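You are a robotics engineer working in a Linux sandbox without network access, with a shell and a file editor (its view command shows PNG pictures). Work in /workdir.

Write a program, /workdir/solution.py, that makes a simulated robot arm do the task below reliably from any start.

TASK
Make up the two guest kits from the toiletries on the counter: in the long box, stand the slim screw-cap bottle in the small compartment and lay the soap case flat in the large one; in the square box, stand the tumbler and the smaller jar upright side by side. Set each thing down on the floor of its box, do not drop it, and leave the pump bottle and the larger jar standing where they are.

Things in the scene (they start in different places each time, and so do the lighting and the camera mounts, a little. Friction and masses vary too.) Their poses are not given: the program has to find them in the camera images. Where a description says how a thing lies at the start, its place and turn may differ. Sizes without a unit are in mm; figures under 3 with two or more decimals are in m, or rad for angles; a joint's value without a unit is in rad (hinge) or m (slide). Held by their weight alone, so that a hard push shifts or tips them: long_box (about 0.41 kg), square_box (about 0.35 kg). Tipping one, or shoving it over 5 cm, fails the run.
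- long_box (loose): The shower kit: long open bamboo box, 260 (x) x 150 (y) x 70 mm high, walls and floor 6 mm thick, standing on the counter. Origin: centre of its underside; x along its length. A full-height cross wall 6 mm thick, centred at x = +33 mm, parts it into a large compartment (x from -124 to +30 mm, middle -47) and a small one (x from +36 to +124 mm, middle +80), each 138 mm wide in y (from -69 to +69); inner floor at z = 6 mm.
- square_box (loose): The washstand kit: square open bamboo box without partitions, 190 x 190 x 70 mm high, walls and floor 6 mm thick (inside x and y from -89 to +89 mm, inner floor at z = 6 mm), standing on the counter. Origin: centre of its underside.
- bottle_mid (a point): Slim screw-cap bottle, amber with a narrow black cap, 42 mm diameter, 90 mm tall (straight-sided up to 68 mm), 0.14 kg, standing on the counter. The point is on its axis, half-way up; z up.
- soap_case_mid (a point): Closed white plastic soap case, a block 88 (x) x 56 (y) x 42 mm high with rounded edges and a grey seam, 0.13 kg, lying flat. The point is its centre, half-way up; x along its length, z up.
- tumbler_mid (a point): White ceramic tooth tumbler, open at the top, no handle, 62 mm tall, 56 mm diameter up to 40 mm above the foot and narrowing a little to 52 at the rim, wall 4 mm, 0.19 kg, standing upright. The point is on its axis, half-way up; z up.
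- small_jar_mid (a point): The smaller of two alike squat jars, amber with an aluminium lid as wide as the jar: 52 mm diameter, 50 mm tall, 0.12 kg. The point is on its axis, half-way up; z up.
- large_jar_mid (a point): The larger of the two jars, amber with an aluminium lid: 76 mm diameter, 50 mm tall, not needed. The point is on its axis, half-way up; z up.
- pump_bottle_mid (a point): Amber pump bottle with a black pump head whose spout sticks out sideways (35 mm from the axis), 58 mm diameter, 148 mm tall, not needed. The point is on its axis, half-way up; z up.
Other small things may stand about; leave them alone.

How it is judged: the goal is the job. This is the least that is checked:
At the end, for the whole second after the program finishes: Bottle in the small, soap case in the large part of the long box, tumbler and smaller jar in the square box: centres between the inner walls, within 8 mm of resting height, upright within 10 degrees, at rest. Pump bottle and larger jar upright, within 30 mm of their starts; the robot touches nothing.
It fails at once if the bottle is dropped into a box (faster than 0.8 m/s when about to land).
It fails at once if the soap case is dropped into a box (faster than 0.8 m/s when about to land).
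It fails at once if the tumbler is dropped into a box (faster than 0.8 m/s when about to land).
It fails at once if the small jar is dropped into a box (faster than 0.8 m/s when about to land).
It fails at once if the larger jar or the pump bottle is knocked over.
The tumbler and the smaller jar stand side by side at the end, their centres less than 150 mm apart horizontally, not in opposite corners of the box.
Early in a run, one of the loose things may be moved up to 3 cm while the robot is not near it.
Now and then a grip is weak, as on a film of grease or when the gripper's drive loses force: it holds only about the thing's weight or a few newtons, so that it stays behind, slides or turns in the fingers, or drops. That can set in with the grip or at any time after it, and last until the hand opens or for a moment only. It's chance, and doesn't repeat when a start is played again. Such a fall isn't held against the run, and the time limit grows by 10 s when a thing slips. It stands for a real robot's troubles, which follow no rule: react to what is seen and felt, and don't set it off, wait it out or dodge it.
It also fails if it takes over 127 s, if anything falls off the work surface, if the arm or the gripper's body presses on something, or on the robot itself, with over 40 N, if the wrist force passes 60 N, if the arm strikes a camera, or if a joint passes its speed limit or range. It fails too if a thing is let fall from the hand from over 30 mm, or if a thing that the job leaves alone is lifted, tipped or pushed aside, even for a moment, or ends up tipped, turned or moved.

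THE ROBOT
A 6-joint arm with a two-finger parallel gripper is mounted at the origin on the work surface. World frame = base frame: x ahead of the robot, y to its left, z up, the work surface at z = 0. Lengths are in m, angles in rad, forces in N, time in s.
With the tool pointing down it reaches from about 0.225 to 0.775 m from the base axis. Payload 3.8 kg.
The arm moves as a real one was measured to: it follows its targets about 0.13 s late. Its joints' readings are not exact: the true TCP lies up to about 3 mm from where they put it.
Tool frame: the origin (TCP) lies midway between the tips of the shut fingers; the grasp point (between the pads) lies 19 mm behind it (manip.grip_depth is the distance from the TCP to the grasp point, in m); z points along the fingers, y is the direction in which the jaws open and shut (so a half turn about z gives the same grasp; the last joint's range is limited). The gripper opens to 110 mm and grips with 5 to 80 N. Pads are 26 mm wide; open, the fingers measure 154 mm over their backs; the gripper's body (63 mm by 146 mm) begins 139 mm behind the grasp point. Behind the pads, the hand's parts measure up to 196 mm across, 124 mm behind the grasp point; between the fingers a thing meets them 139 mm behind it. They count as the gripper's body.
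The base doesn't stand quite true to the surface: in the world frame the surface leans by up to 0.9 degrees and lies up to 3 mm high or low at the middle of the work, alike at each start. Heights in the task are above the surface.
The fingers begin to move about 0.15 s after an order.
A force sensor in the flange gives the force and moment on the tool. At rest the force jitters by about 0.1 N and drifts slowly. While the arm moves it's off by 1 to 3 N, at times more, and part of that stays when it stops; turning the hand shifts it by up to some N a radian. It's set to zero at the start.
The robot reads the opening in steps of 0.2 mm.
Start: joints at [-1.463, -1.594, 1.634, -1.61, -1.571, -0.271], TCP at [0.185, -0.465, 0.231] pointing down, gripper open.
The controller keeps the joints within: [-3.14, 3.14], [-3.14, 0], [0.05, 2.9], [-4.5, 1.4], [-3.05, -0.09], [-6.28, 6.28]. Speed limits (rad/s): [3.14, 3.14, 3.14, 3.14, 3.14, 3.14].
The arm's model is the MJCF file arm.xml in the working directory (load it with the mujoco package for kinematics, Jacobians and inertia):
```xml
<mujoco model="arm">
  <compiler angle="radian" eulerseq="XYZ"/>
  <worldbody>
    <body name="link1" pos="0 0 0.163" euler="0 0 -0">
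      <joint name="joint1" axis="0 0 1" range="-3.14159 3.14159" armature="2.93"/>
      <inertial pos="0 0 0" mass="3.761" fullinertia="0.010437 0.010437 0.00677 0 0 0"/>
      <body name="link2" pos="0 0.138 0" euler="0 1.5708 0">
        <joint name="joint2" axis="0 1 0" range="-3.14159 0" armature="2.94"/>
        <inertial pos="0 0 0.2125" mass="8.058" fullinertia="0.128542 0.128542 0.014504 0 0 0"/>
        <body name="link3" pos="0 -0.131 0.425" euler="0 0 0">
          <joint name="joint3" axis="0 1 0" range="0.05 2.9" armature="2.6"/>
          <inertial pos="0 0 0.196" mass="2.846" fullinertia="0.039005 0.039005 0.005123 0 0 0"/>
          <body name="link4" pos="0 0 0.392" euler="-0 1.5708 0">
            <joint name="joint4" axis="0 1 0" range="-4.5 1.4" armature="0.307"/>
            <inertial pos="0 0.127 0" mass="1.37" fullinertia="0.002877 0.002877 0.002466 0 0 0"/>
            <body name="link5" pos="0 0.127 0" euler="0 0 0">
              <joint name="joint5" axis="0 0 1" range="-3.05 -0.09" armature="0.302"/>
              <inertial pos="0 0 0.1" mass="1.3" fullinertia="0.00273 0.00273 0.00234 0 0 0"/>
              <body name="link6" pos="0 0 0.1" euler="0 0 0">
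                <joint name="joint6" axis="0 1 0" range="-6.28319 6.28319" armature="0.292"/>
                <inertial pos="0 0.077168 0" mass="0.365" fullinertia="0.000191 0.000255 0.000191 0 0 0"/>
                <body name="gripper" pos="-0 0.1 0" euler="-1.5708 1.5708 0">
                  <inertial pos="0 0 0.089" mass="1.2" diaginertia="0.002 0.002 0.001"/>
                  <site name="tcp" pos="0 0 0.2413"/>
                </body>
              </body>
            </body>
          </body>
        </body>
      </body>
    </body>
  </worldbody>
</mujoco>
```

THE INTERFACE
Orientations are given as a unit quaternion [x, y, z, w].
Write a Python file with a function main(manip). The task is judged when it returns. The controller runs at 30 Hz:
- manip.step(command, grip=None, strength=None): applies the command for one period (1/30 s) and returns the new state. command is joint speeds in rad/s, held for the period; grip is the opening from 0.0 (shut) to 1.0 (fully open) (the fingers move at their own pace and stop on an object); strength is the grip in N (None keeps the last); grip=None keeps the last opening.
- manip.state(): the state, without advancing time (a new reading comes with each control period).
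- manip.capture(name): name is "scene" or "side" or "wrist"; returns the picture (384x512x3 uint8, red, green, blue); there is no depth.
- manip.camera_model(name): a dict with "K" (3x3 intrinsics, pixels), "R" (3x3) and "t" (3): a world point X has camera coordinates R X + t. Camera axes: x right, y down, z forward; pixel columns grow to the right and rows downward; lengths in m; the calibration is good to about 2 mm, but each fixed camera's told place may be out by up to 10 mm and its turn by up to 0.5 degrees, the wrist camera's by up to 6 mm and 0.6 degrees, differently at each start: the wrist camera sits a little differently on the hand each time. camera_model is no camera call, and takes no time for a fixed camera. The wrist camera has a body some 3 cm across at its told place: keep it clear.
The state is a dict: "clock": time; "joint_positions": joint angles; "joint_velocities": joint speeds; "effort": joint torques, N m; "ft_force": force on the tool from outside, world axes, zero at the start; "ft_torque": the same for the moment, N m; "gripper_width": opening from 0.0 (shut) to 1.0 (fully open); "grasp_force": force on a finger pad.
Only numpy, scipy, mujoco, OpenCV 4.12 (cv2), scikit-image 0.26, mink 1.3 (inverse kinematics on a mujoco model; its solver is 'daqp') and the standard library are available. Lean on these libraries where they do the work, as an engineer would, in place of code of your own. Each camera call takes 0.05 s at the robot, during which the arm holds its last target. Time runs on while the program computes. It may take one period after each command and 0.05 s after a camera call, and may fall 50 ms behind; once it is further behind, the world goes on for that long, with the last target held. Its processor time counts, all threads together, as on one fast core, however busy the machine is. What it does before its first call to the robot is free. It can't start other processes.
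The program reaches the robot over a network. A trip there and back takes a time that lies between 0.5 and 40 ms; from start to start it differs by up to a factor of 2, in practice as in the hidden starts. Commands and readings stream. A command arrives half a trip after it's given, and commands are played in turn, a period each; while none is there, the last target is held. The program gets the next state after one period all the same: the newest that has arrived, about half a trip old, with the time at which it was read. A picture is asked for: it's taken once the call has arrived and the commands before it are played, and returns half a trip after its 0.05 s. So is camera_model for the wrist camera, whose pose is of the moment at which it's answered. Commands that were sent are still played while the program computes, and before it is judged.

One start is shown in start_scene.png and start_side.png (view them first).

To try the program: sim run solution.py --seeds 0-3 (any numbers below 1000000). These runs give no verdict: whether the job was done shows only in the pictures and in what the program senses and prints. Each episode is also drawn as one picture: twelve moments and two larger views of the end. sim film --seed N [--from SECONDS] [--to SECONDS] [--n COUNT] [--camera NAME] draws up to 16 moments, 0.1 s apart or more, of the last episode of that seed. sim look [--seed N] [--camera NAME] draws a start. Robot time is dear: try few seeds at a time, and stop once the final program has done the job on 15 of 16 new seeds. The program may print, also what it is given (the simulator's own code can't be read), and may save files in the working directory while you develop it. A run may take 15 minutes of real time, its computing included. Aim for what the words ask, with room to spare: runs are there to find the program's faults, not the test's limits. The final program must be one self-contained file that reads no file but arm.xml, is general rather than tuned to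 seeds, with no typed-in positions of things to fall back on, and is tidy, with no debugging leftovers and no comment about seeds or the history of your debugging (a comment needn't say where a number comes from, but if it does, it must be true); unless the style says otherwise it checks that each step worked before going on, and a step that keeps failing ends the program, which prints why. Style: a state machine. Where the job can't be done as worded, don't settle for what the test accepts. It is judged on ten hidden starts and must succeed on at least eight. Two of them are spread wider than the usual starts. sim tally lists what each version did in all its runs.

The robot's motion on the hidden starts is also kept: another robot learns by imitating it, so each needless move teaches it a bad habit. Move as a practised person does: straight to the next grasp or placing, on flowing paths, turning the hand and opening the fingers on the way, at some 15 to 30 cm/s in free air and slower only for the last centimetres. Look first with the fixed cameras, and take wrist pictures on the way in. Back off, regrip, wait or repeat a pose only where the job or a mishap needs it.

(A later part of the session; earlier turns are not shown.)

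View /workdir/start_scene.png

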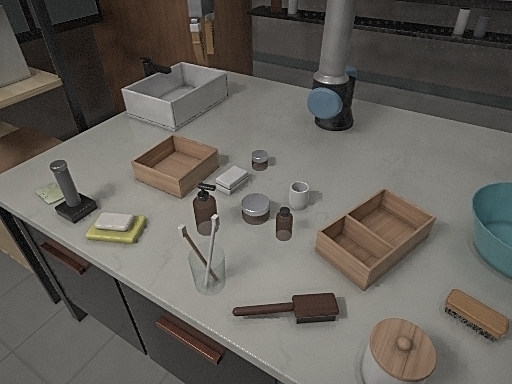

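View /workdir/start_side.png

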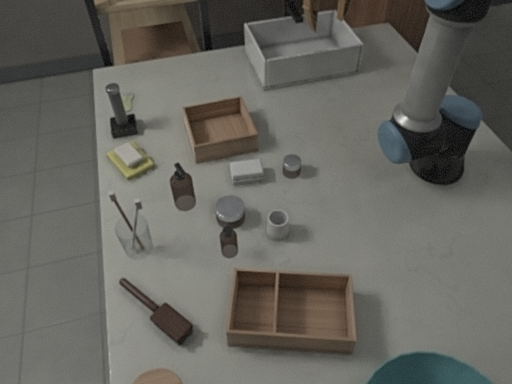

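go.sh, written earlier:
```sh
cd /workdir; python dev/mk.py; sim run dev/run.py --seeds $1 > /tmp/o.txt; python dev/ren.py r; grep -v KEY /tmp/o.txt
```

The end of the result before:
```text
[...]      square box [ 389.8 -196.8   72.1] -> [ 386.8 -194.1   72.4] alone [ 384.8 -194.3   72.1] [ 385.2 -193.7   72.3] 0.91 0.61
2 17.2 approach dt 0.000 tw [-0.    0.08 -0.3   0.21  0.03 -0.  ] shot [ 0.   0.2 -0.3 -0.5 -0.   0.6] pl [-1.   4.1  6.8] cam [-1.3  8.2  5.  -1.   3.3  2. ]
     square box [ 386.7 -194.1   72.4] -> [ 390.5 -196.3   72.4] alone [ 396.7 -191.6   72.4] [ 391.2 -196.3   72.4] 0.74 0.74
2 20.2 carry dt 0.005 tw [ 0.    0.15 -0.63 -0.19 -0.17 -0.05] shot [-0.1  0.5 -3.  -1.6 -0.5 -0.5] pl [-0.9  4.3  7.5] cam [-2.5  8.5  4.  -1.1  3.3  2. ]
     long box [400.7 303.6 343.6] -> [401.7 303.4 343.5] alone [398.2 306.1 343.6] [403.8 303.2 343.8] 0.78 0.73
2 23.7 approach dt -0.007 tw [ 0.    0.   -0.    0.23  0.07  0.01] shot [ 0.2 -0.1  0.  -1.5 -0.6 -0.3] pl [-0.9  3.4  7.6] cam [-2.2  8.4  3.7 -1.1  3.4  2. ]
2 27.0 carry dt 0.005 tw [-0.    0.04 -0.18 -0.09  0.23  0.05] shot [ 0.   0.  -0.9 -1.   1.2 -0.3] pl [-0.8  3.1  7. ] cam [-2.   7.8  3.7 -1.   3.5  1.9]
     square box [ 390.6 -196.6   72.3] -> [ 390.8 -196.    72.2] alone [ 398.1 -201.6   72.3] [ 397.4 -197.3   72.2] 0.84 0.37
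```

```bash
cd /workdir; cat > /tmp/e.py <<'E'
import sys; sys.path.insert(0,'/workdir/dev'); from ed import *
# chroma edges
between("        log = np.log(grey + 0.1)","        angle = np.arange(BINS",'''        yield
        (gx, gy), *tints = ([cv2.Sobel(plane, -1, i, 1 - i, scale=gain / 8) for i in (1, 0)]
                            for plane, gain in ((np.log(grey + 0.1), 1), (red, 2), (yellow, 2)))
        xx, xy, yy = (sum(g[i] * g[j] for g in [(gx, gy)] + tints) for i, j in ((0, 0), (0, 1), (1, 1)))
        # Each edge is scaled by the strongest next to it, so that faint ones count and all stay thin.
        scale, grey_scale = (0.5 * (energy + cv2.dilate(energy, None)) + 0.015 ** 2 for energy in (xx + yy, gx * gx + gy * gy))
        root = np.sqrt(grey_scale)
        parts = np.array([cv2.GaussianBlur(a, (0, 0), 0.6)
                          for a in ((xx - yy) / scale, 2 * xy / scale, gx / root, gy / root)])
        yield
''')
rep("self.planes = cv2.merge([grey, rgb[..., 0] - rgb[..., 2]])","self.planes = cv2.merge([grey, rgb[..., 0] - rgb[..., 2], rgb[..., 1] - grey])     # light, warmth, green")
rep("grey, warmth = cv2.split","grey, warmth, _ = cv2.split")
between("        slope = profile[:, 2:]","        inner = strength",'''        light, warmth, green = np.moveaxis(profile[:, 2:] - profile[:, :-2], 2, 0)
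        steps, cues, tint = steps[1:-1], cues[:, None], np.hypot(warmth, 2 * green)
        strength = np.select([cues == DARKER, cues == LIGHTER, cues == WARMER],
                             [light, np.hypot(np.minimum(light, 0), tint), -1.5 * warmth], np.hypot(light, tint))
''')
# context
between("    def template(self","    def score(self",'''    def template(self, picture, thing, pose, hide=True, thin=1):
        """Points of the thing, the maps in which each should score, their weights, the share in sight."""
        eye, (centre, rotation) = self.eye(picture), pose
        rows, points, normals, probes = self.outline(thing, eye, centre, rotation)
        patches = thing.shape.patches((eye.position - centre) @ rotation, thing.tilt[2])
        cues, colours = rows[:, 9], patches[:, 3].astype(int)
        signed = np.isin(cues, (DARKER, LIGHTER, SOFT))
        if thing.name in picture.load:      # anything may lie behind a thing in the hand
            signed[:], colours = False, colours[:0]
        elif thing.floor:                   # in a box, pale things stand out from the wood
            colours[np.isin(colours, (PALE, WHITE, SHADED))] = IN_WOOD
        bins = np.rint(np.arctan2(normals[:, 1], normals[:, 0]) * BINS / (2 * np.pi)).astype(int)
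        bins = (bins + (cues == LIGHTER) * BINS // 2) % BINS
        maps = np.r_[np.where(signed, DARKER_MAP + bins, bins % DARKER_MAP), COLOUR_MAP + colours]
        spots = patches[:len(colours), :3] @ rotation.T + centre
        points, probes = np.vstack([points, spots]), np.vstack([probes, spots])
        edge = np.arange(len(points)) < len(rows)
        self.geometry.arrange({thing.name: pose})
        facing = self.geometry.visible(eye.position, probes, picture.camera == "wrist")
        if thing.name in BOXES:
            facing |= ~edge
        if thing.floor or thing.name in picture.load:
            facing[edge] &= cues != SOFT
        facing &= ~edge | (np.cumsum(facing) % thin == 0)
        weights = np.where(edge, 1 / max(1, (facing & edge).sum()), 1 / max(12, (facing & ~edge).sum()))
        if hide:
            self.hiders(picture, thing.name)
            facing &= self.in_sight(picture, eye, probes)
        return points[facing], maps[facing], weights[facing], weights[facing & edge].sum()

''')
rep("WHITE, SHADED = range(7)","WHITE, SHADED, IN_WOOD = range(8)")
rep("- 0.4 - coloured]","- 0.4 - coloured,\n                   0.2 - 0.6 * ramp(red + yellow, 0.2, 0.45)]")
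between("    def in_hand(","    # Refining poses",'''    def slide_in_hand(self, picture, thing):
        """How far the held thing has clearly slid down the fingers."""
        slides = np.arange(-0.006, 0.04, 0.001)
        template = self.template(picture, thing, picture.load[thing.name])
        scores = self.score(picture, template, np.outer(slides, picture.hand[1][:, 2])) / (template[3] + 0.15)
        return slides[np.argmax(scores)] if scores.max() > scores[slides < 0.007].max() + 0.05 else 0.0

''')
between("        for reach in (2 + picture.shrink","            centre, rotation = self.pose(thing)",'''        reaches = (2 + picture.shrink, 1 + picture.shrink, 2)
        for reach in (5 * picture.shrink, 3 * picture.shrink) * (thing.name in BOXES) + reaches:
''')
rep("weights = trust / (1 + (offset - slopes @ step) ** 2)","weights = trust / (1 + ((offset - slopes @ step) / max(1, reach / 3)) ** 2)")
rep("            if scores[name] > SEEN:\n","            if scores[name] > SEEN and best.fit > 0.35:\n")
rep('''        information, pull = self.linearise(picture, sightings)

''','''        if may_move:
            # The joints' errors differ from place to place, and it is those of the here and now that count.
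            for axis in (0, 1):
                index = [part.start + axis for part in self.POSE.values()]
                self.cov[np.ix_(index, index)] += 0.0012 ** 2 + np.eye(len(index)) * 0.0005 ** 2
        information, pull = self.linearise(picture, sightings)

''')
rep("np.diag([0.001] * 6) ** 2","np.diag([0.002] * 3 + [0.0007] * 3) ** 2")
rep('''        self.clutter = points
''','''        for name in BOXES:      # what seems to hang over a box is where the lines of sight of two far things cross
            points = points[~self.things[name].covers(points[:, :2], 0.02)]
        self.clutter = points
''')
between("        places = disc(centre, 0.25, 0.005)","        best = None, -np.inf\n        for candidate in candidates:\n            thing, score = self.choose",'''        places = disc(centre, 0.25, 0.005)
        boxed = np.any([self.things[name].covers(places, 0) for name in BOXES], axis=0)
        tilts = [np.eye(3), rot_y(np.pi / 2)]
        tilts.append(rot_y(np.pi / 2) @ rot_z(np.pi / 2) if last.name == "soap case" else rot_y(np.pi))
        candidates = [last]
        for tilt in tilts:
            for floor, area in ((0.0, places[~boxed]), (Box.WALL, places[boxed])):
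                for views in (pictures, pictures[:1]) if len(area) else ():
                    candidates += self.candidates(views, Thing(last.name, 0, 0, tilt=tilt, floor=floor), area, 3)
''')
rep("[replace(candidate, floor=self.floor_under(candidate.xy))]","[candidate]")
between("    def floor_under","    def slide_in_hand","")
between("        slide, turn, _ = arm","        self.placing = arm.meanwhile(self.planner.placing(grasp, arm.goal","        self.slide = self.world.slide_in_hand(picture, grasp.thing)\n")
save()
E
python /tmp/e.py; sed -i '/^_ih=/,/^World.in_hand/d' dev/mk.py
cat > dev/t8.py <<'E'
from t1 import *
from collections import defaultdict
A=defaultdict(list)
for s in sys.argv[1:]:
 for r in load(s)['pics']:
  if 'mean2' not in r or r['camera']!='wrist': continue
  W,p=restore(r); n=r['name']
  sc=finish(W.observe(p,[n] if r['state']=='release' else list(W.things),.012 if r['state']=='release' else .04))
  if r['state']!='carry': A[r['state'],n].append(round(float(sc.get(n,-1)),2))
  else:
    th=Thing(n,0,0); t=W.template(p,th,p.load[n]); sl=np.arange(-.006,.04,.001); v=W.score(p,t,np.outer(sl,p.hand[1][:,2]))/(t[3]+.15)
    A['hand',n].append((int(sl[v.argmax()]*1e3),round(float(v.max()),2),round(float(v[sl>.01].max()),2)))
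for k in sorted(A): print(k,A[k])
E
python dev/t7.py 0 2 | grep box; python dev/t8.py 0 1 2 3; python dev/t2.py | grep '^[0-9]'
```

```text
     square box [ 631.7 -277.9    9.2] -> [ 632.6 -276.6    9.3] alone [ 631.7 -275.4    9.2] [ 632.2 -275.5    9.5] 1.02 0.70
     square box [ 632.6 -276.5    9.3] -> [ 632.  -276.3    9.2] alone [ 632.6 -276.5    9.3] [ 632.8 -276.6    9.2] 0.99 0.82
     square box [ 632.  -276.3    9.2] -> [ 632.2 -276.2    9.2] alone [ 632.  -276.3    9.2] [ 632.5 -275.3    9.2] 1.10 0.77
     square box [ 632.2 -276.2    9.2] -> [ 632.2 -276.2    9.2] alone [ 632.2 -276.2    9.2] [ 632.4 -276.5    9.3] 0.98 0.79
     long box [492.4 306.7 340.7] -> [499.1 317.8 340.5] alone [499.9 316.7 340.7] [499.1 317.9 340.6] 0.91 0.80
     long box [499.  317.8 340.5] -> [498.9 314.5 340.5] alone [499.  317.8 340.5] [500.2 318.1 340.5] 1.02 0.68
     long box [498.9 314.5 340.5] -> [499.5 317.8 341.2] alone [498.9 317.  340.5] [499.1 316.6 340.6] 1.05 0.75
     long box [403.  304.6 343.7] -> [401.8 302.9 343.7] alone [400.5 302.1 343.7] [400.9 302.  343.7] 0.89 0.75
     long box [401.7 303.  343.7] -> [401.5 302.2 343.6] alone [401.7 300.5 343.7] [401.6 301.7 343.5] 1.01 0.75
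     square box [ 389.8 -196.8   72.1] -> [ 386.8 -194.1   72.4] alone [ 392.3 -194.3   72.1] [ 391.  -195.5   72.3] 1.08 0.81
     square box [ 386.7 -194.1   72.4] -> [ 390.5 -196.3   72.4] alone [ 394.2 -194.1   72.4] [ 391.1 -196.2   72.3] 0.85 0.72
     long box [400.7 303.6 343.6] -> [401.7 303.4 343.5] alone [403.2 303.6 343.6] [403.8 303.2 343.8] 1.02 0.74
     square box [ 390.6 -196.6   72.3] -> [ 390.8 -196.    72.2] alone [ 393.1 -196.6   72.3] [ 392.3 -195.6   72.2] 1.05 0.74
('approach', 'bottle') [1.54, 1.26, 1.28, 1.29]
('approach', 'small jar') [1.1, 1.08, 1.12, 0.98, 1.17]
('approach', 'soap case') [1.23, 0.68, 1.06, 1.41, 0.94]
('approach', 'tumbler') [1.14, 1.15, 1.19, 1.23]
('hand', 'bottle') [(-1, 0.47, 0.3), (4, 0.47, 0.32), (0, 0.52, 0.32), (4, 0.46, 0.34)]
('hand', 'small jar') [(-1, 0.4, 0.2), (3, 0.5, 0.27), (0, 0.48, 0.3), (1, 0.51, 0.32)]
('hand', 'soap case') [(0, 0.52, 0.36), (-1, 0.41, 0.27), (2, 0.52, 0.35), (-2, 0.43, 0.29)]
('hand', 'tumbler') [(1, 0.43, 0.28), (2, 0.41, 0.32), (0, 0.42, 0.24), (-3, 0.4, 0.29)]
('release', 'bottle') [1.01, 1.16, 1.23, 1.0]
('release', 'small jar') [1.28, 1.05, 1.4, 1.02]
('release', 'soap case') [1.26, 1.27, 1.29, 1.15]
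('release', 'tumbler') [1.27, 1.12, 1.49, 1.01]
0 1.37s [0.897 0.857 1.005 0.667 1.079 0.705 0.425 0.594] [1.654 0.342]
1 1.19s [0.914 0.857 1.081 0.701 1.101 0.66  0.433 0.521] [1.055 0.348]
2 1.13s [0.887 0.852 1.091 0.77  1.106 0.755 0.37  0.622] [1.558 0.239]
3 1.27s [0.951 0.977 1.122 0.811 1.119 0.756 0.361 0.525] [0.962 0.081]
4 1.30s [0.804 0.824 1.052 0.731 1.103 0.728 0.487 0.403] [1.329 0.123]
5 1.29s [0.901 0.96  1.117 0.729 1.041 0.695 0.448 0.664] [1.405 0.135]
6 1.23s [0.897 0.931 1.077 0.719 1.023 0.729 0.446 0.465] [1.491 0.137]
7 1.35s [0.91  0.888 1.094 0.752 1.095 0.729 0.411 0.536] [0.637 0.059]
8 1.15s [0.91  0.829 1.108 0.657 0.924 0.749 0.54  0.586] [1.269 0.335]
9 1.20s [0.858 0.878 1.088 0.733 1.083 0.721 0.445 0.559] [0.973 0.495]
10 1.30s [0.905 0.959 1.07  0.76  1.07  0.67  0.431 0.521] [1.309 0.368]
11 1.13s [0.883 0.808 1.053 0.748 0.969 0.738 0.511 0.48 ] [1.11  0.213]
12 1.12s [0.894 0.897 1.073 0.744 1.072 0.761 0.474 0.595] [1.453 0.043]
13 1.18s [1.01  1.    1.138 0.677 1.042 0.721 0.436 0.611] [1.107 0.066]
14 1.21s [0.879 0.851 1.084 0.753 1.013 0.698 0.421 0.662] [1.19  0.164]
15 1.11s [0.938 0.88  1.051 0.798 1.115 0.74  0.44  0.635] [1.603 0.136]
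```

```bash
cd /workdir; cat > /tmp/a.py <<'E'
import sys; sys.path.insert(0,'dev')
from t1 import *
for s in range(16):
    d=pickle.load(open(f'data/s{s}.pkl','rb')); W=World(CP)
    P=[finish(Picture(n,d[n][0],d[n+'_m']).prepare()) for n in('scene','side')]; W.survey(P)
    box=W.things['long box']; (_, y, z), x = box.shape.half, box.shape.cross_wall; c,R=W.pose(box); o=[]
    for p in P:
        for side in (1,-1):
            g=np.stack(np.meshgrid(side*x+np.linspace(-.009,.009,13),np.linspace(-.75*y,.75*y,12),[z]),-1)
            px=W.eye(p).project(g.reshape(-1,3)@R.T+c).reshape(12,13,2)
            L=np.log(cv2.remap(p.planes[...,0],px.astype('f4'),None,1)+.1)
            o.append(np.median(L[:,4:-4]-(L[:,:-8]+L[:,8:])/2,axis=0).max())
    print(s,np.array(o),round(np.degrees(wrap(box.yaw))))
out=[]
for s in '0123':
  for r in load(s)['pics']:
    if r['state']=='approach' and r['name']=='soap case':
        W,p=restore(r); sc=finish(W.observe(p,list(W.things),.04)); c=W.eye(p).project(W.pose(W.things['soap case'])[0][None])[0]
        print(s,sc['soap case'],W.sight(p,W.things['soap case']).fit)
        cut=lambda im:cv2.getRectSubPix(im,(360,360),tuple(c*3))
        out.append(np.vstack([cut(draw(W,p,3,W.mean[18:24])),cut(cv2.resize(p.image[...,::-1],None,fx=3,fy=3,interpolation=cv2.INTER_CUBIC))]))
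cv2.imwrite('/tmp/a.png',np.hstack(out))
E
python /tmp/a.py
```

View /tmp/a.png

```text
0 [0.253 0.001 0.351 0.001] -19
1 [0.175 0.024 0.138 0.004] 18
2 [0.252 0.009 0.33  0.002] -16
3 [0.111 0.005 0.199 0.005] 3
4 [0.208 0.01  0.291 0.001] -17
5 [0.241 0.021 0.225 0.004] -8
6 [0.29  0.012 0.258 0.004] -5
7 [0.067 0.003 0.129 0.009] -11
8 [0.211 0.041 0.266 0.006] 11
9 [0.16  0.083 0.108 0.001] 11
10 [0.229 0.035 0.194 0.002] -14
11 [0.168 0.008 0.251 0.004] -18
12 [0.239 0.007 0.283 0.009] -13
13 [ 0.213  0.008  0.154 -0.   ] -10
14 [0.144 0.032 0.231 0.001] 14
15 [0.202 0.014 0.443 0.013] -19
0 1.2306734323249335 0.6002923968831875
1 0.6814247387927537 0.4049293377238054
1 1.0577543557634634 0.5411772372590494
2 1.4113228492812255 0.6372650444155761
3 0.940372171246564 0.4536471174438607
```

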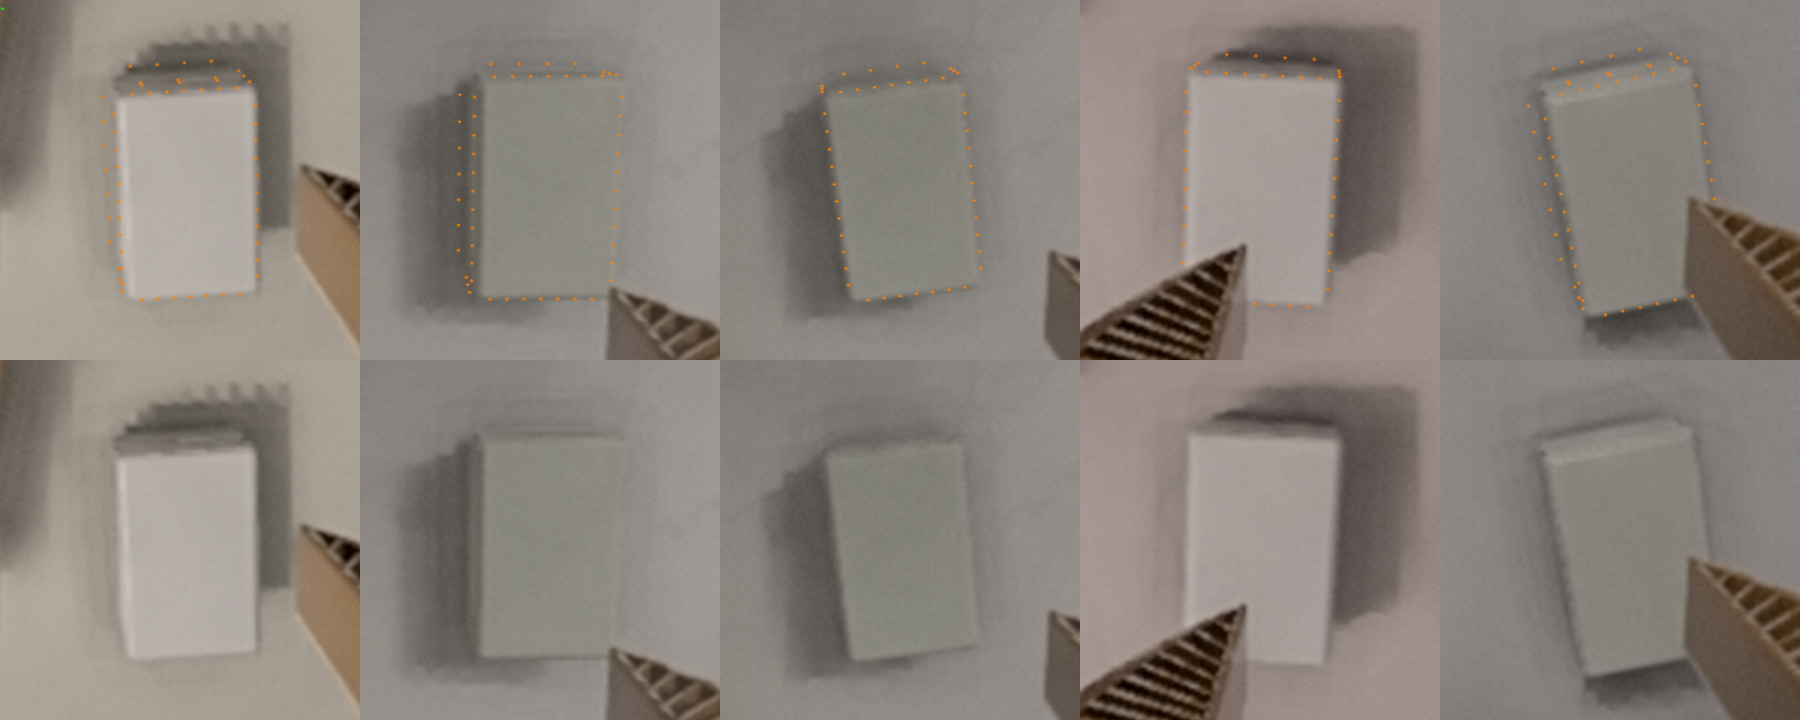

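```bash
cd /workdir; cat > /tmp/e.py <<'E'
import sys; sys.path.insert(0,'/workdir/dev'); from ed import *
between("    def face_long_box(","    def survey(",'''    def face_long_box(self, pictures):
        """Turn the long box's estimate so that the cross wall is where its top shows as a light line."""
        box = self.things["long box"]
        (_, y, z), x = box.shape.half, box.shape.cross_wall
        centre, rotation = self.pose(box)
        ridge = {1: 0.0, -1: 0.0}
        for picture in pictures:
            for side in ridge:
                grid = np.stack(np.meshgrid(side * x + np.linspace(-0.009, 0.009, 13),
                                            np.linspace(-0.75 * y, 0.75 * y, 12), [z]), -1)
                pixels = self.eye(picture).project(grid.reshape(-1, 3) @ rotation.T + centre).reshape(12, 13, 2)
                light = np.log(cv2.remap(picture.planes[..., 0], np.float32(pixels), None, cv2.INTER_LINEAR) + 0.1)
                ridge[side] += np.median(light[:, 4:-4] - (light[:, :-8] + light[:, 8:]) / 2, axis=0).max()
        if ridge[-1] > ridge[1]:
            box.yaw += np.pi
            self.mean[self.POSE[box.name]][2] = box.yaw

''')
rep("        self.cross_wall_contrast = np.zeros(2)\n","")
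rep('''        if thing.name in picture.load:      #''','''        if picture.camera == "wrist":       # from above, a white top may differ from the counter in tint only
            signed[::2] &= cues[::2] != LIGHTER
        if thing.name in picture.load:      #''')
rep("def search(self, pictures, last, centre):","def search(self, pictures, last, centre, radius):")
rep("disc(centre, 0.25, 0.005)","disc(centre, radius, 0.005)")
between("class Mishap(","class Arm:",'''class Mishap(Exception):
    """Something felt that ends the step under way."""


class Blocked(Mishap):
    """The hand met something."""


class Weakened(Mishap):
    """The pads press far less than they were told to."""


class Slipped(Mishap):
    """The fingers have closed further on what they held."""


''')
rep('''        self.held_width = None          # set while a thing is carried
''','''        self.held_width = None          # set while a thing is carried
        self.firm = False               # whether the grip on it has been firm so far
''')
between("        if np.linalg.norm(push) < 6:","        if self.force_limit and",'''        self.usual_force = self.usual_force + 0.12 * np.clip(push, -4, 4)     # the reading drifts as the hand turns
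        if self.held_width is not None and self.width < self.held_width - 0.006:
            raise Slipped("slipped in the fingers")
        if self.firm and self.state["grasp_force"] < 0.6 * GRIP_FORCE:
            raise Weakened("the grip went weak")
''')
rep('raise Blocked(f"the hand met {np.linalg.norm(push):.0f} N")','raise Blocked("the hand met something")')
rep("    def play(self, until):",'''    def watch_grip(self, on):
        self.held_width, self.firm = self.width if on else None, on

    def play(self, until):''')
between("class Job:","def main(",'''class Job:
    """Each state is a method that does its step, checks it and returns the next state."""

    TRIES = 5       # failures of one kind with one thing that end the program

    def __init__(self, manip):
        self.arm = Arm(manip)
        self.world = self.planner = None
        self.failures = Counter()
        self.grasp = self.placing = self.route = None
        self.holding = False
        self.slide = 0.0            # how far the held thing may hang lower than it was grasped
        self.lost = None            # the thing to search for as last known, and where to look
        self.just_found = None      # the name of a thing that a search has only now seen

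    def run(self):
        steps = {State.SURVEY: self.survey, State.CHOOSE: self.choose, State.APPROACH: self.approach,
                 State.GRASP: self.take, State.CARRY: self.carry, State.SET_DOWN: self.set_down,
                 State.RELEASE: self.release, State.RECOVER: self.recover, State.SEARCH: self.search,
                 State.VERIFY: self.verify}
        state = State.SURVEY
        try:
            while state is not State.DONE:
                try:
                    state = steps[state]()
                except Mishap as mishap:
                    self.mishap, state = mishap, State.RECOVER
            print("Both kits are made up.")
        except GiveUp as reason:
            print(f"Giving up. {reason}.")

    # Helpers

    def failed(self, name, why):
        """Note a failure, and return how often it has happened."""
        message = f"{name}: {why}"
        print(f"{self.arm.state['clock']:.1f} s, {message}")
        self.failures[message] += 1
        if self.failures[message] >= self.TRIES:
            raise GiveUp(f"{message}, {self.TRIES} times")
        return self.failures[message]

    def lose(self, thing, why):
        self.failed(thing.name, why)
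        self.lost = thing, thing.xy
        return State.SEARCH

    def set_off(self, route):
        """Start a route; returns the time at which to take the wrist picture."""
        strokes, arrival = route
        self.arm.strokes += [replace(stroke, start=stroke.start + self.arm.time) for stroke in strokes]
        return self.arm.time + arrival - 0.3

    def look(self, load=None):
        """Take a wrist picture and refine what it shows, while the arm goes on."""
        picture = self.arm.meanwhile(self.arm.picture("wrist", load).prepare())
        return picture, self.arm.meanwhile(self.world.observe(picture, list(self.world.things), 0.04))

    def look_all_round(self):
        pictures = [self.arm.picture(camera) for camera in ("wrist", "scene", "side")]
        return [finish(picture.prepare()) for picture in pictures]

    def come_down(self, pose, short=0.0):
        """Make up what is left of the way over pose, and descend to short of it."""
        arm, start = self.arm, 0.0
        shift = pose - arm.goal
        shift[2] = 0
        correction = arm.add(shift, speed=0.2, ease=0.35)
        if np.linalg.norm(shift[:2]) + 0.08 * np.linalg.norm(shift[3:]) > 0.008:
            start = correction.end - 0.3
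        return arm.add(upward(pose[2] + short - arm.goal[2]), start, speed=0.2, ease=0.45)

    def let_go(self):
        arm = self.arm
        arm.watch_grip(False)
        self.holding = False
        arm.opening = arm.wanted_opening = min(MAX_OPENING, max(arm.width, self.grasp.width) + 2 * RELEASE_SLACK)
        deadline = arm.time + 0.8
        while arm.width < arm.opening - RELEASE_SLACK and arm.time < deadline:
            arm.tick()
        arm.force_limit = FORCE_LIMIT

    def rise_to(self, height, opening=None):
        """Go straight up, and set the fingers once they are clear of things."""
        arm, counter = self.arm, self.world.counter(self.arm.goal[:2])
        if counter + height > arm.goal[2]:
            arm.add(upward(counter + height - arm.goal[2]), speed=0.25, ease=0.4)
        end = arm.end + LAG
        while arm.time < end or abs(arm.opening - arm.wanted_opening) > 1e-6:
            if opening and arm.tcp[2] > counter + 0.095:
                arm.wanted_opening = opening
            arm.tick()

    # States

    def survey(self):
        wrist, *fixed = self.look_all_round()
        self.world = World(self.arm.camera_place)
        self.planner = Planner(self.world)
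        self.world.calibrate_wrist(wrist)
        scores = self.world.survey(fixed)
        missing = [name for name in SHAPES if scores[name] < (0.22 if name in WHITE_THINGS else 0.4)]
        if missing:
            self.failed(" and ".join(missing), "not found")
            return State.SURVEY
        return State.CHOOSE

    def choose(self):
        """Take next whatever is easiest to get at."""
        arm = self.arm
        names = [name for name in HOME_BOX if not self.planner.is_home(name)]
        if not names:
            return State.VERIFY
        grasps = [arm.meanwhile(self.planner.grasp(self.world.things[name], arm.goal)) for name in names]
        self.grasp = min(grasps, key=lambda grasp: grasp.cost)
        if np.all(np.abs(self.grasp.pose - arm.goal) < (0.005, 0.005, 0.04, 0.1, 0.01)):
            return State.GRASP      # the fingers are about it already
        return State.APPROACH

    def approach(self):
        """Cross over to the thing, and look at it on the way in."""
        arm, grasp = self.arm, self.grasp
        name, opening = grasp.thing.name, grasp.width + 2 * grasp.slack
        clear = self.world.counter(arm.goal[:2]) + 0.1
        on_the_way = max(opening, arm.opening) if arm.goal[2] > clear else arm.opening
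        moment = self.set_off(arm.meanwhile(self.planner.route(arm.goal, grasp.pose, on_the_way)))
        while arm.time < moment:
            if arm.pose_at(arm.time)[2] > clear:
                arm.wanted_opening = opening
            arm.tick()
        _, scores = self.look()
        trusted, self.just_found = self.just_found == name and grasp.thing.upright, None
        if scores.get(name, 0) < SEEN and not trusted:
            return self.lose(grasp.thing, "not seen where it was expected")
        self.grasp = grasp = arm.meanwhile(self.planner.grasp(self.world.things[name], arm.goal))
        if grasp.gap < Planner.TIGHT:
            self.failed(name, "no room for the fingers")
            return State.CHOOSE
        if abs(grasp.pose[4] - arm.goal[4]) > 0.2 or np.linalg.norm(grasp.pose[:2] - arm.goal[:2]) > 0.06:
            return State.APPROACH
        return State.GRASP

    def take(self):
        """Descend and close the fingers; the way on is planned meanwhile."""
        arm, grasp = self.arm, self.grasp
        arm.wanted_opening = grasp.width + 2 * grasp.slack
        descent = self.come_down(grasp.pose)
        self.placing = arm.meanwhile(self.planner.placing(grasp, grasp.pose))
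        if not self.placing or self.placing.gap < Planner.TIGHT:
            arm.brake()
            return self.lose(grasp.thing, "no room to set it down")
        self.route = arm.meanwhile(self.planner.route(grasp.pose, self.placing.pose, grasp.width, grasp))
        arm.play(descent.end - 0.07)
        arm.wanted_opening, arm.force_limit = 0.0, 2.5 * FORCE_LIMIT
        widths, deadline = deque([np.inf], maxlen=3), arm.time + 1.0
        while arm.time < deadline and (max(widths) - min(widths) > 0.0005 or arm.state["grasp_force"] < 1):
            arm.tick()
            widths.append(arm.width)
        arm.force_limit = FORCE_LIMIT
        if abs(arm.width - grasp.width) > 0.007:
            self.let_go()
            return self.lose(grasp.thing, "the fingers didn't close on it")
        arm.watch_grip(True)
        self.holding = True
        del self.world.things[grasp.thing.name]
        return State.CARRY

    def carry(self):
        """Lift and cross over, and look at the box and at the thing in the hand on the way in."""
        arm, grasp = self.arm, self.grasp
        arm.play(self.set_off(self.route))
        picture, scores = self.look(grasp.load)
        box = HOME_BOX[grasp.thing.name]
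        if grasp.thing.upright and scores.get(box, SEEN) < SEEN:
            self.failed(box, "not seen where it was expected")
            self.arm.play(arm.end + LAG)
            for picture in self.look_all_round():
                finish(self.world.observe(picture, [box], 0.06))
            return self.carry_on()
        self.slide = self.world.slide_in_hand(picture, grasp.thing)
        self.placing = arm.meanwhile(self.planner.placing(grasp, arm.goal)) or self.placing
        if np.linalg.norm(self.placing.pose[:2] - arm.goal[:2]) > 0.09:
            return self.carry_on()
        return State.SET_DOWN

    def carry_on(self):
        """Plan the way anew from where the hand is."""
        arm, grasp = self.arm, self.grasp
        self.placing = arm.meanwhile(self.planner.placing(grasp, arm.goal)) or self.placing
        self.route = arm.meanwhile(self.planner.route(arm.goal, self.placing.pose, grasp.width, grasp))
        return State.CARRY

    def set_down(self):
        """Lower the thing until what it is to stand on is felt."""
        arm, pose = self.arm, self.placing.pose
        early = min(0.005 + self.slide, max(0.0, arm.goal[2] - pose[2]))
        descent = self.come_down(pose, early)
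        creep = arm.add(upward(-early - 0.005), descent.end - 0.2, speed=0.04 if self.slide else 0.018, ease=0.15)
        while arm.time < creep.end + LAG:
            if arm.tcp[2] < pose[2] + 0.04:     # from here on a push from below is the floor
                arm.force_limit = None
            if arm.tcp[2] < pose[2] + 0.015:    # and a weak grip no longer matters
                arm.firm = False
            arm.tick()
            if not arm.force_limit and arm.forces[-1][2] - np.median([force[2] for force in arm.forces]) > 3.5:
                arm.hold_height(arm.tcp[2] + 0.0005)
                break
        return State.RELEASE

    def release(self):
        """Open the fingers and see that the thing stands where it was put."""
        arm, thing = self.arm, self.placing.thing
        self.let_go()
        self.world.put(replace(thing), 0.003)
        picture = arm.picture("wrist")
        if self.planner.is_home(thing.name):
            arm.add(upward(0.02), speed=0.1, ease=0.25)
        scores = arm.meanwhile(self.world.observe(arm.meanwhile(picture.prepare()), [thing.name], 0.012))
        if scores.get(thing.name, 0) < SEEN:
            return self.lose(thing, "not seen where it was set down")
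        return State.CHOOSE

    def recover(self):
        """Answer a weak grip, a slip or an unexpected push."""
        arm, grasp, mishap = self.arm, self.grasp, self.mishap
        self.failed(grasp.thing.name, str(mishap))
        arm.watch_grip(False)
        weak = isinstance(mishap, Weakened)
        if weak and np.linalg.norm(arm.goal[:2] - arm.tcp[:2]) < 0.08 < np.linalg.norm(grasp.pose[:2] - arm.tcp[:2]):
            pass
        arm.force_limit = None
        if isinstance(mishap, Blocked):
            self.world.avoid(arm.tcp)
            arm.back_off()
        else:
            arm.brake()
        self.lost = self.world.things.get(grasp.thing.name, grasp.thing), arm.tcp[:2]
        if not weak:
            arm.play(arm.end + LAG)
        arm.force_limit, arm.usual_force = FORCE_LIMIT, arm.forces[-1]
        if self.holding and arm.width < 0.012:
            self.holding = False
            arm.wanted_opening = 0.02
        if not self.holding:
            return State.SEARCH
        # The thing is still in the fingers and must not be let fall.
        arm.held_width, self.slide = arm.width, 0.0 if weak else 0.025
        placing = None if isinstance(mishap, Blocked) else self.planner.nearest_rest(grasp, self.placing, arm.goal)
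        if not placing:
            return self.carry_on()
        self.placing = placing
        return State.SET_DOWN

    def search(self):
        """Find a thing again, wherever and however it has ended up."""
        arm, (last, centre) = self.arm, self.lost
        self.rise_to(0.17, opening=MAX_OPENING)
        misses = self.failures[f"{last.name}: not found again"]
        if misses or np.linalg.norm(centre - arm.goal[:2]) > 0.15:      # look from another side, and from higher
            self.rise_to(0.2 + 0.03 * misses)
            yaw = self.planner.nearest_yaw(arm.goal[3] + np.pi / 2 * bool(misses), arm.goal, 2 * np.pi)
            arm.add(np.r_[centre, arm.goal[2], yaw, 0.0] - arm.goal)
            arm.play(arm.end + LAG)
        pictures = self.look_all_round()
        self.world.things.pop(last.name, None)
        finish(self.world.observe(pictures[0], list(self.world.things), 0.04))
        thing, score = self.world.search(pictures, last, centre, 0.22 + 0.08 * misses)
        if score < FOUND:
            self.failed(last.name, "not found again")
            return State.SEARCH
        self.world.put(thing, 0.003)
        self.just_found = thing.name
        return State.CHOOSE

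    def verify(self):
        """Draw back and see that all four things still stand in their places."""
        self.rise_to(0.15)
        pictures = self.look_all_round()
        for name in HOME_BOX:
            thing = self.world.things[name]
            _, score, sight = finish(self.world.best_near(pictures, thing, 0.012, 0.002, np.radians([0, -7, 7])))
            print("verify", name, round(score, 2), round(sight, 2))
            if sight > 0.5 and score < 0.15:
                return self.lose(thing, "not seen in its place at the end")
        return State.DONE


''')
rep('''        if weak and np.linalg.norm(arm.goal[:2] - arm.tcp[:2]) < 0.08 < np.linalg.norm(grasp.pose[:2] - arm.tcp[:2]):
            pass
''','')
rep("self.grasp = self.placing = self.route = None","self.grasp = self.placing = self.route = self.mishap = None")
rep("    SEARCH = auto()","    RECOVER = auto()\n    SEARCH = auto()")
rep("counts as seen\n","counts as seen\nFOUND = 0.6     # the same for a search, in which far places score less\n")
rep("# tool frame to camera\n","# tool frame to camera\n        self.camera_place = -self.mount[0].T @ self.mount[1]\n")
rep('''    def placing(self, grasp, start, in_box):
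        """The best place to set the grasped thing down, coming from the start pose."""
''','''    def placing(self, grasp, start):
        """The best place to set the grasped thing down, coming from the start pose: in its box if it
        was grasped upright, else on the counter."""
        in_box = grasp.thing.upright
''')
rep('''    def is_home(self''','''    def nearest_rest(self, grasp, placing, pose):
        """Where a badly held thing can be put down soonest: where it was going if that is near, where it
        came from if that is just below, or else on free counter below the hand. None if nowhere."""
        if np.linalg.norm(placing.pose[:2] - pose[:2]) < 0.05 and abs(placing.pose[4] - pose[4]) < 0.2:
            return placing
        if np.all(np.abs(grasp.pose - pose)[[0, 1, 3, 4]] < (0.015, 0.015, 0.15, 0.15)):
            return Placing(grasp.thing, grasp.pose)
        if grasp.thing.upright:
            here = self.make_placing(grasp, pose[:2], pose[3], 0.0)
            free = not any(self.world.things[name].covers(pose[:2], 0.0) for name in BOXES)
            if free and self.gap(here.pose, grasp.width + 0.02, [], grasp.load) > 0.008 \\
                    and self.risk(here.pose, grasp.width) < 0.5:
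                return here
        return None

    def is_home(self''')
rep('''    def work_area(''','''    def avoid(self, point):
        """Remember that the hand met something here."""
        self.clutter = np.vstack([self.clutter, point + np.outer(np.linspace(0, 0.01, 5), UP)])

    def work_area(''')
rep("self.things[name].covers(xy[None], 0)[0]","") if 0 else None
save()
E
python /tmp/e.py; sed -i 's/,W.cross_wall_contrast//; s/g.pose,True)/g.pose)/' dev/t2.py
cat > dev/t9.py <<'E'
# would a shifted thing be found again in the wrist pictures, and does an unshifted one stay?
from t1 import *
from collections import defaultdict
rng=np.random.default_rng(0); A=defaultdict(list)
for s in sys.argv[1:]:
 for r in load(s)['pics']:
  if r['state']!='approach': continue
  W,p=restore(r); sc=finish(W.observe(p,list(W.things),.04)); ref={k:replace(v) for k,v in W.things.items()}; mean,cov=W.mean.copy(),W.cov.copy()
  for n in sc:
    d=np.linalg.norm(ref[n].xy-r['things'][n].xy)
    if d>.009: print(s,round(r['clock'],1),n,'jump %.0f score %.2f'%(d*1e3,sc[n]))
    if ref[n].floor or np.linalg.norm(ref[n].xy-r['hand'][0][:2])>.2: continue
    W.mean,W.cov=mean.copy(),cov.copy(); W.things={k:replace(v) for k,v in ref.items()}
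    a=rng.uniform(0,7); d=rng.uniform(.008,.033)*np.array([np.cos(a),np.sin(a)]); t=W.things[n]; t.x+=d[0]; t.y+=d[1]; W.mean[W.POSE[n]][:2]+=d
    s2=finish(W.observe(p,list(W.things),.04)); e=np.linalg.norm(W.things[n].xy-ref[n].xy)*1e3
    A[n,n==r['name']].append(int(e) if e<4 else (int(e),round(float(s2.get(n,-1)),2),round(float(sc[n]),2)))
for k in sorted(A): print(k,A[k])
E
python dev/t8.py 0 1 2 3 | grep -v hand; python dev/t9.py 0 1 2 3; bash dev/go.sh 4-7
```

```text
('approach', 'bottle') [1.54, 1.26, 1.28, 1.29]
('approach', 'small jar') [1.1, 1.08, 1.12, 0.98, 1.17]
('approach', 'soap case') [1.21, 0.74, 1.05, 1.37, 0.93]
('approach', 'tumbler') [1.17, 1.17, 1.2, 1.26]
('release', 'bottle') [1.01, 1.16, 1.23, 1.0]
('release', 'small jar') [1.28, 1.05, 1.4, 1.02]
('release', 'soap case') [1.26, 1.25, 1.26, 1.15]
('release', 'tumbler') [1.26, 1.16, 1.47, 1.02]
1 11.7 bottle jump 21 score 1.74
('bottle', False) [0, 0, 0, 0]
('bottle', True) [0, 0, 0, 0]
('large jar', False) [0, 0, 1, 2, 0, 0, 0]
('long box', False) [0, 0, 0, 0, 0]
('pump bottle', False) [(26, 0.91, 1.11), 0, 0, 0, 0, 3, (31, 0.74, 1.1), 0, 0]
('small jar', True) [(41, 0.82, 1.1), 0, 0, 3, 0]
('soap case', False) [0, 0, 1, 0]
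('soap case', True) [(8, 1.09, 1.21), 2, 0, 0, 0]
('square box', False) [0]
('tumbler', False) [0, 0]
('tumbler', True) [0, 0, (33, 0.72, 1.2), 0]
seed 4: stopped at 0.12 s: the program stopped with an error, or used up its computing time (0.12 s)
  peaks (forces smoothed over 0.04 s; joint_speed as a share of its limit): {'wrist_N': 0.02, 'joint_speed': 0.0}
  printed:
    Traceback (most recent call last):
      File "/workdir/dev/run.py", line 1722, in main
    AttributeError: 'NoneType' object has no attribute 'things'
    Traceback (most recent call last):
      File "/workdir/dev/run.py", line 1718, in main
        try: _main(r)
             ~~~~~^^^
      File "/workdir/dev/run.py", line 1679, in main
        Job(manip).run()
        ~~~~~~~~~~~~~~^^
      File "/workdir/dev/run.py", line 1417, in run
        state = steps[state]()
      File "/workdir/dev/run.py", line 1695, in g
        return f(self,*a,**k)
      File "/workdir/dev/run.py", line 1489, in survey
        wrist, *fixed = self.look_all_round()
                        ~~~~~~~~~~~~~~~~~~~^^
      File "/workdir/dev/run.py", line 1452, in look_all_round
        pictures = [self.arm.picture(camera) for camera in ("wrist", "scene", "side")]
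                    ~~~~~~~~~~~~~~~~^^^^^^^^
      File "/workdir/dev/run.py", line 1702, in _pic
        _pics.append(dict(camera=p.camera,image=p.image,K=p.K,R=p.R,t=p.t,hand=p.hand,load=p.load,twist=p.twist,state=_cur[0],clock=self.state['clock'],mean=w.mean.copy(),cov=w.cov.copy(),things={k:replace(v) for k,v in w.things.items()},name=_J[0].grasp.thing.name if _J[0].grasp else None)); p.rec=_pics[-1]
                                                                                                                                                             ^^^^^^
    AttributeError: 'NoneType' object has no attribute 'mean'
seed 5: stopped at 0.11 s: the program stopped with an error, or used up its computing time (0.11 s)
  peaks (forces smoothed over 0.04 s; joint_speed as a share of its limit): {'wrist_N': 0.02, 'joint_speed': 0.0}
  printed:
    Traceback (most recent call last):
      File "/workdir/dev/run.py", line 1722, in main
    AttributeError: 'NoneType' object has no attribute 'things'
    Traceback (most recent call last):
      File "/workdir/dev/run.py", line 1718, in main
        try: _main(r)
             ~~~~~^^^
      File "/workdir/dev/run.py", line 1679, in main
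        Job(manip).run()
        ~~~~~~~~~~~~~~^^
      File "/workdir/dev/run.py", line 1417, in run
        state = steps[state]()
      File "/workdir/dev/run.py", line 1695, in g
        return f(self,*a,**k)
      File "/workdir/dev/run.py", line 1489, in survey
        wrist, *fixed = self.look_all_round()
                        ~~~~~~~~~~~~~~~~~~~^^
      File "/workdir/dev/run.py", line 1452, in look_all_round
        pictures = [self.arm.picture(camera) for camera in ("wrist", "scene", "side")]
                    ~~~~~~~~~~~~~~~~^^^^^^^^
      File "/workdir/dev/run.py", line 1702, in _pic
        _pics.append(dict(camera=p.camera,image=p.image,K=p.K,R=p.R,t=p.t,hand=p.hand,load=p.load,twist=p.twist,state=_cur[0],clock=self.state['clock'],mean=w.mean.copy(),cov=w.cov.copy(),things={k:replace(v) for k,v in w.things.items()},name=_J[0].grasp.thing.name if _J[0].grasp else None)); p.rec=_pics[-1]
                                                                                                                                                             ^^^^^^
    AttributeError: 'NoneType' object has no attribute 'mean'
seed 6: stopped at 0.12 s: the program stopped with an error, or used up its computing time (0.12 s)
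  peaks (forces smoothed over 0.04 s; joint_speed as a share of its limit): {'wrist_N': 0.02, 'joint_speed': 0.0}
  printed:
    Traceback (most recent call last):
      File "/workdir/dev/run.py", line 1722, in main
    AttributeError: 'NoneType' object has no attribute 'things'
    Traceback (most recent call last):
      File "/workdir/dev/run.py", line 1718, in main
        try: _main(r)
             ~~~~~^^^
      File "/workdir/dev/run.py", line 1679, in main
        Job(manip).run()
        ~~~~~~~~~~~~~~^^
      File "/workdir/dev/run.py", line 1417, in run
        state = steps[state]()
      File "/workdir/dev/run.py", line 1695, in g
        return f(self,*a,**k)
      File "/workdir/dev/run.py", line 1489, in survey
        wrist, *fixed = self.look_all_round()
                        ~~~~~~~~~~~~~~~~~~~^^
      File "/workdir/dev/run.py", line 1452, in look_all_round
        pictures = [self.arm.picture(camera) for camera in ("wrist", "scene", "side")]
                    ~~~~~~~~~~~~~~~~^^^^^^^^
      File "/workdir/dev/run.py", line 1702, in _pic
        _pics.append(dict(camera=p.camera,image=p.image,K=p.K,R=p.R,t=p.t,hand=p.hand,load=p.load,twist=p.twist,state=_cur[0],clock=self.state['clock'],mean=w.mean.copy(),cov=w.cov.copy(),things={k:replace(v) for k,v in w.things.items()},name=_J[0].grasp.thing.name if _J[0].grasp else None)); p.rec=_pics[-1]
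                                                                                                                                                             ^^^^^^
    AttributeError: 'NoneType' object has no attribute 'mean'
seed 7: stopped at 0.13 s: the program stopped with an error, or used up its computing time (0.13 s)
  peaks (forces smoothed over 0.04 s; joint_speed as a share of its limit): {'wrist_N': 0.02, 'joint_speed': 0.0}
  printed:
    Traceback (most recent call last):
      File "/workdir/dev/run.py", line 1722, in main
    AttributeError: 'NoneType' object has no attribute 'things'
    Traceback (most recent call last):
      File "/workdir/dev/run.py", line 1718, in main
        try: _main(r)
             ~~~~~^^^
      File "/workdir/dev/run.py", line 1679, in main
        Job(manip).run()
        ~~~~~~~~~~~~~~^^
      File "/workdir/dev/run.py", line 1417, in run
        state = steps[state]()
      File "/workdir/dev/run.py", line 1695, in g
        return f(self,*a,**k)
      File "/workdir/dev/run.py", line 1489, in survey
        wrist, *fixed = self.look_all_round()
                        ~~~~~~~~~~~~~~~~~~~^^
      File "/workdir/dev/run.py", line 1452, in look_all_round
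        pictures = [self.arm.picture(camera) for camera in ("wrist", "scene", "side")]
                    ~~~~~~~~~~~~~~~~^^^^^^^^
      File "/workdir/dev/run.py", line 1702, in _pic
        _pics.append(dict(camera=p.camera,image=p.image,K=p.K,R=p.R,t=p.t,hand=p.hand,load=p.load,twist=p.twist,state=_cur[0],clock=self.state['clock'],mean=w.mean.copy(),cov=w.cov.copy(),things={k:replace(v) for k,v in w.things.items()},name=_J[0].grasp.thing.name if _J[0].grasp else None)); p.rec=_pics[-1]
                                                                                                                                                             ^^^^^^
    AttributeError: 'NoneType' object has no attribute 'mean'
4 run
```

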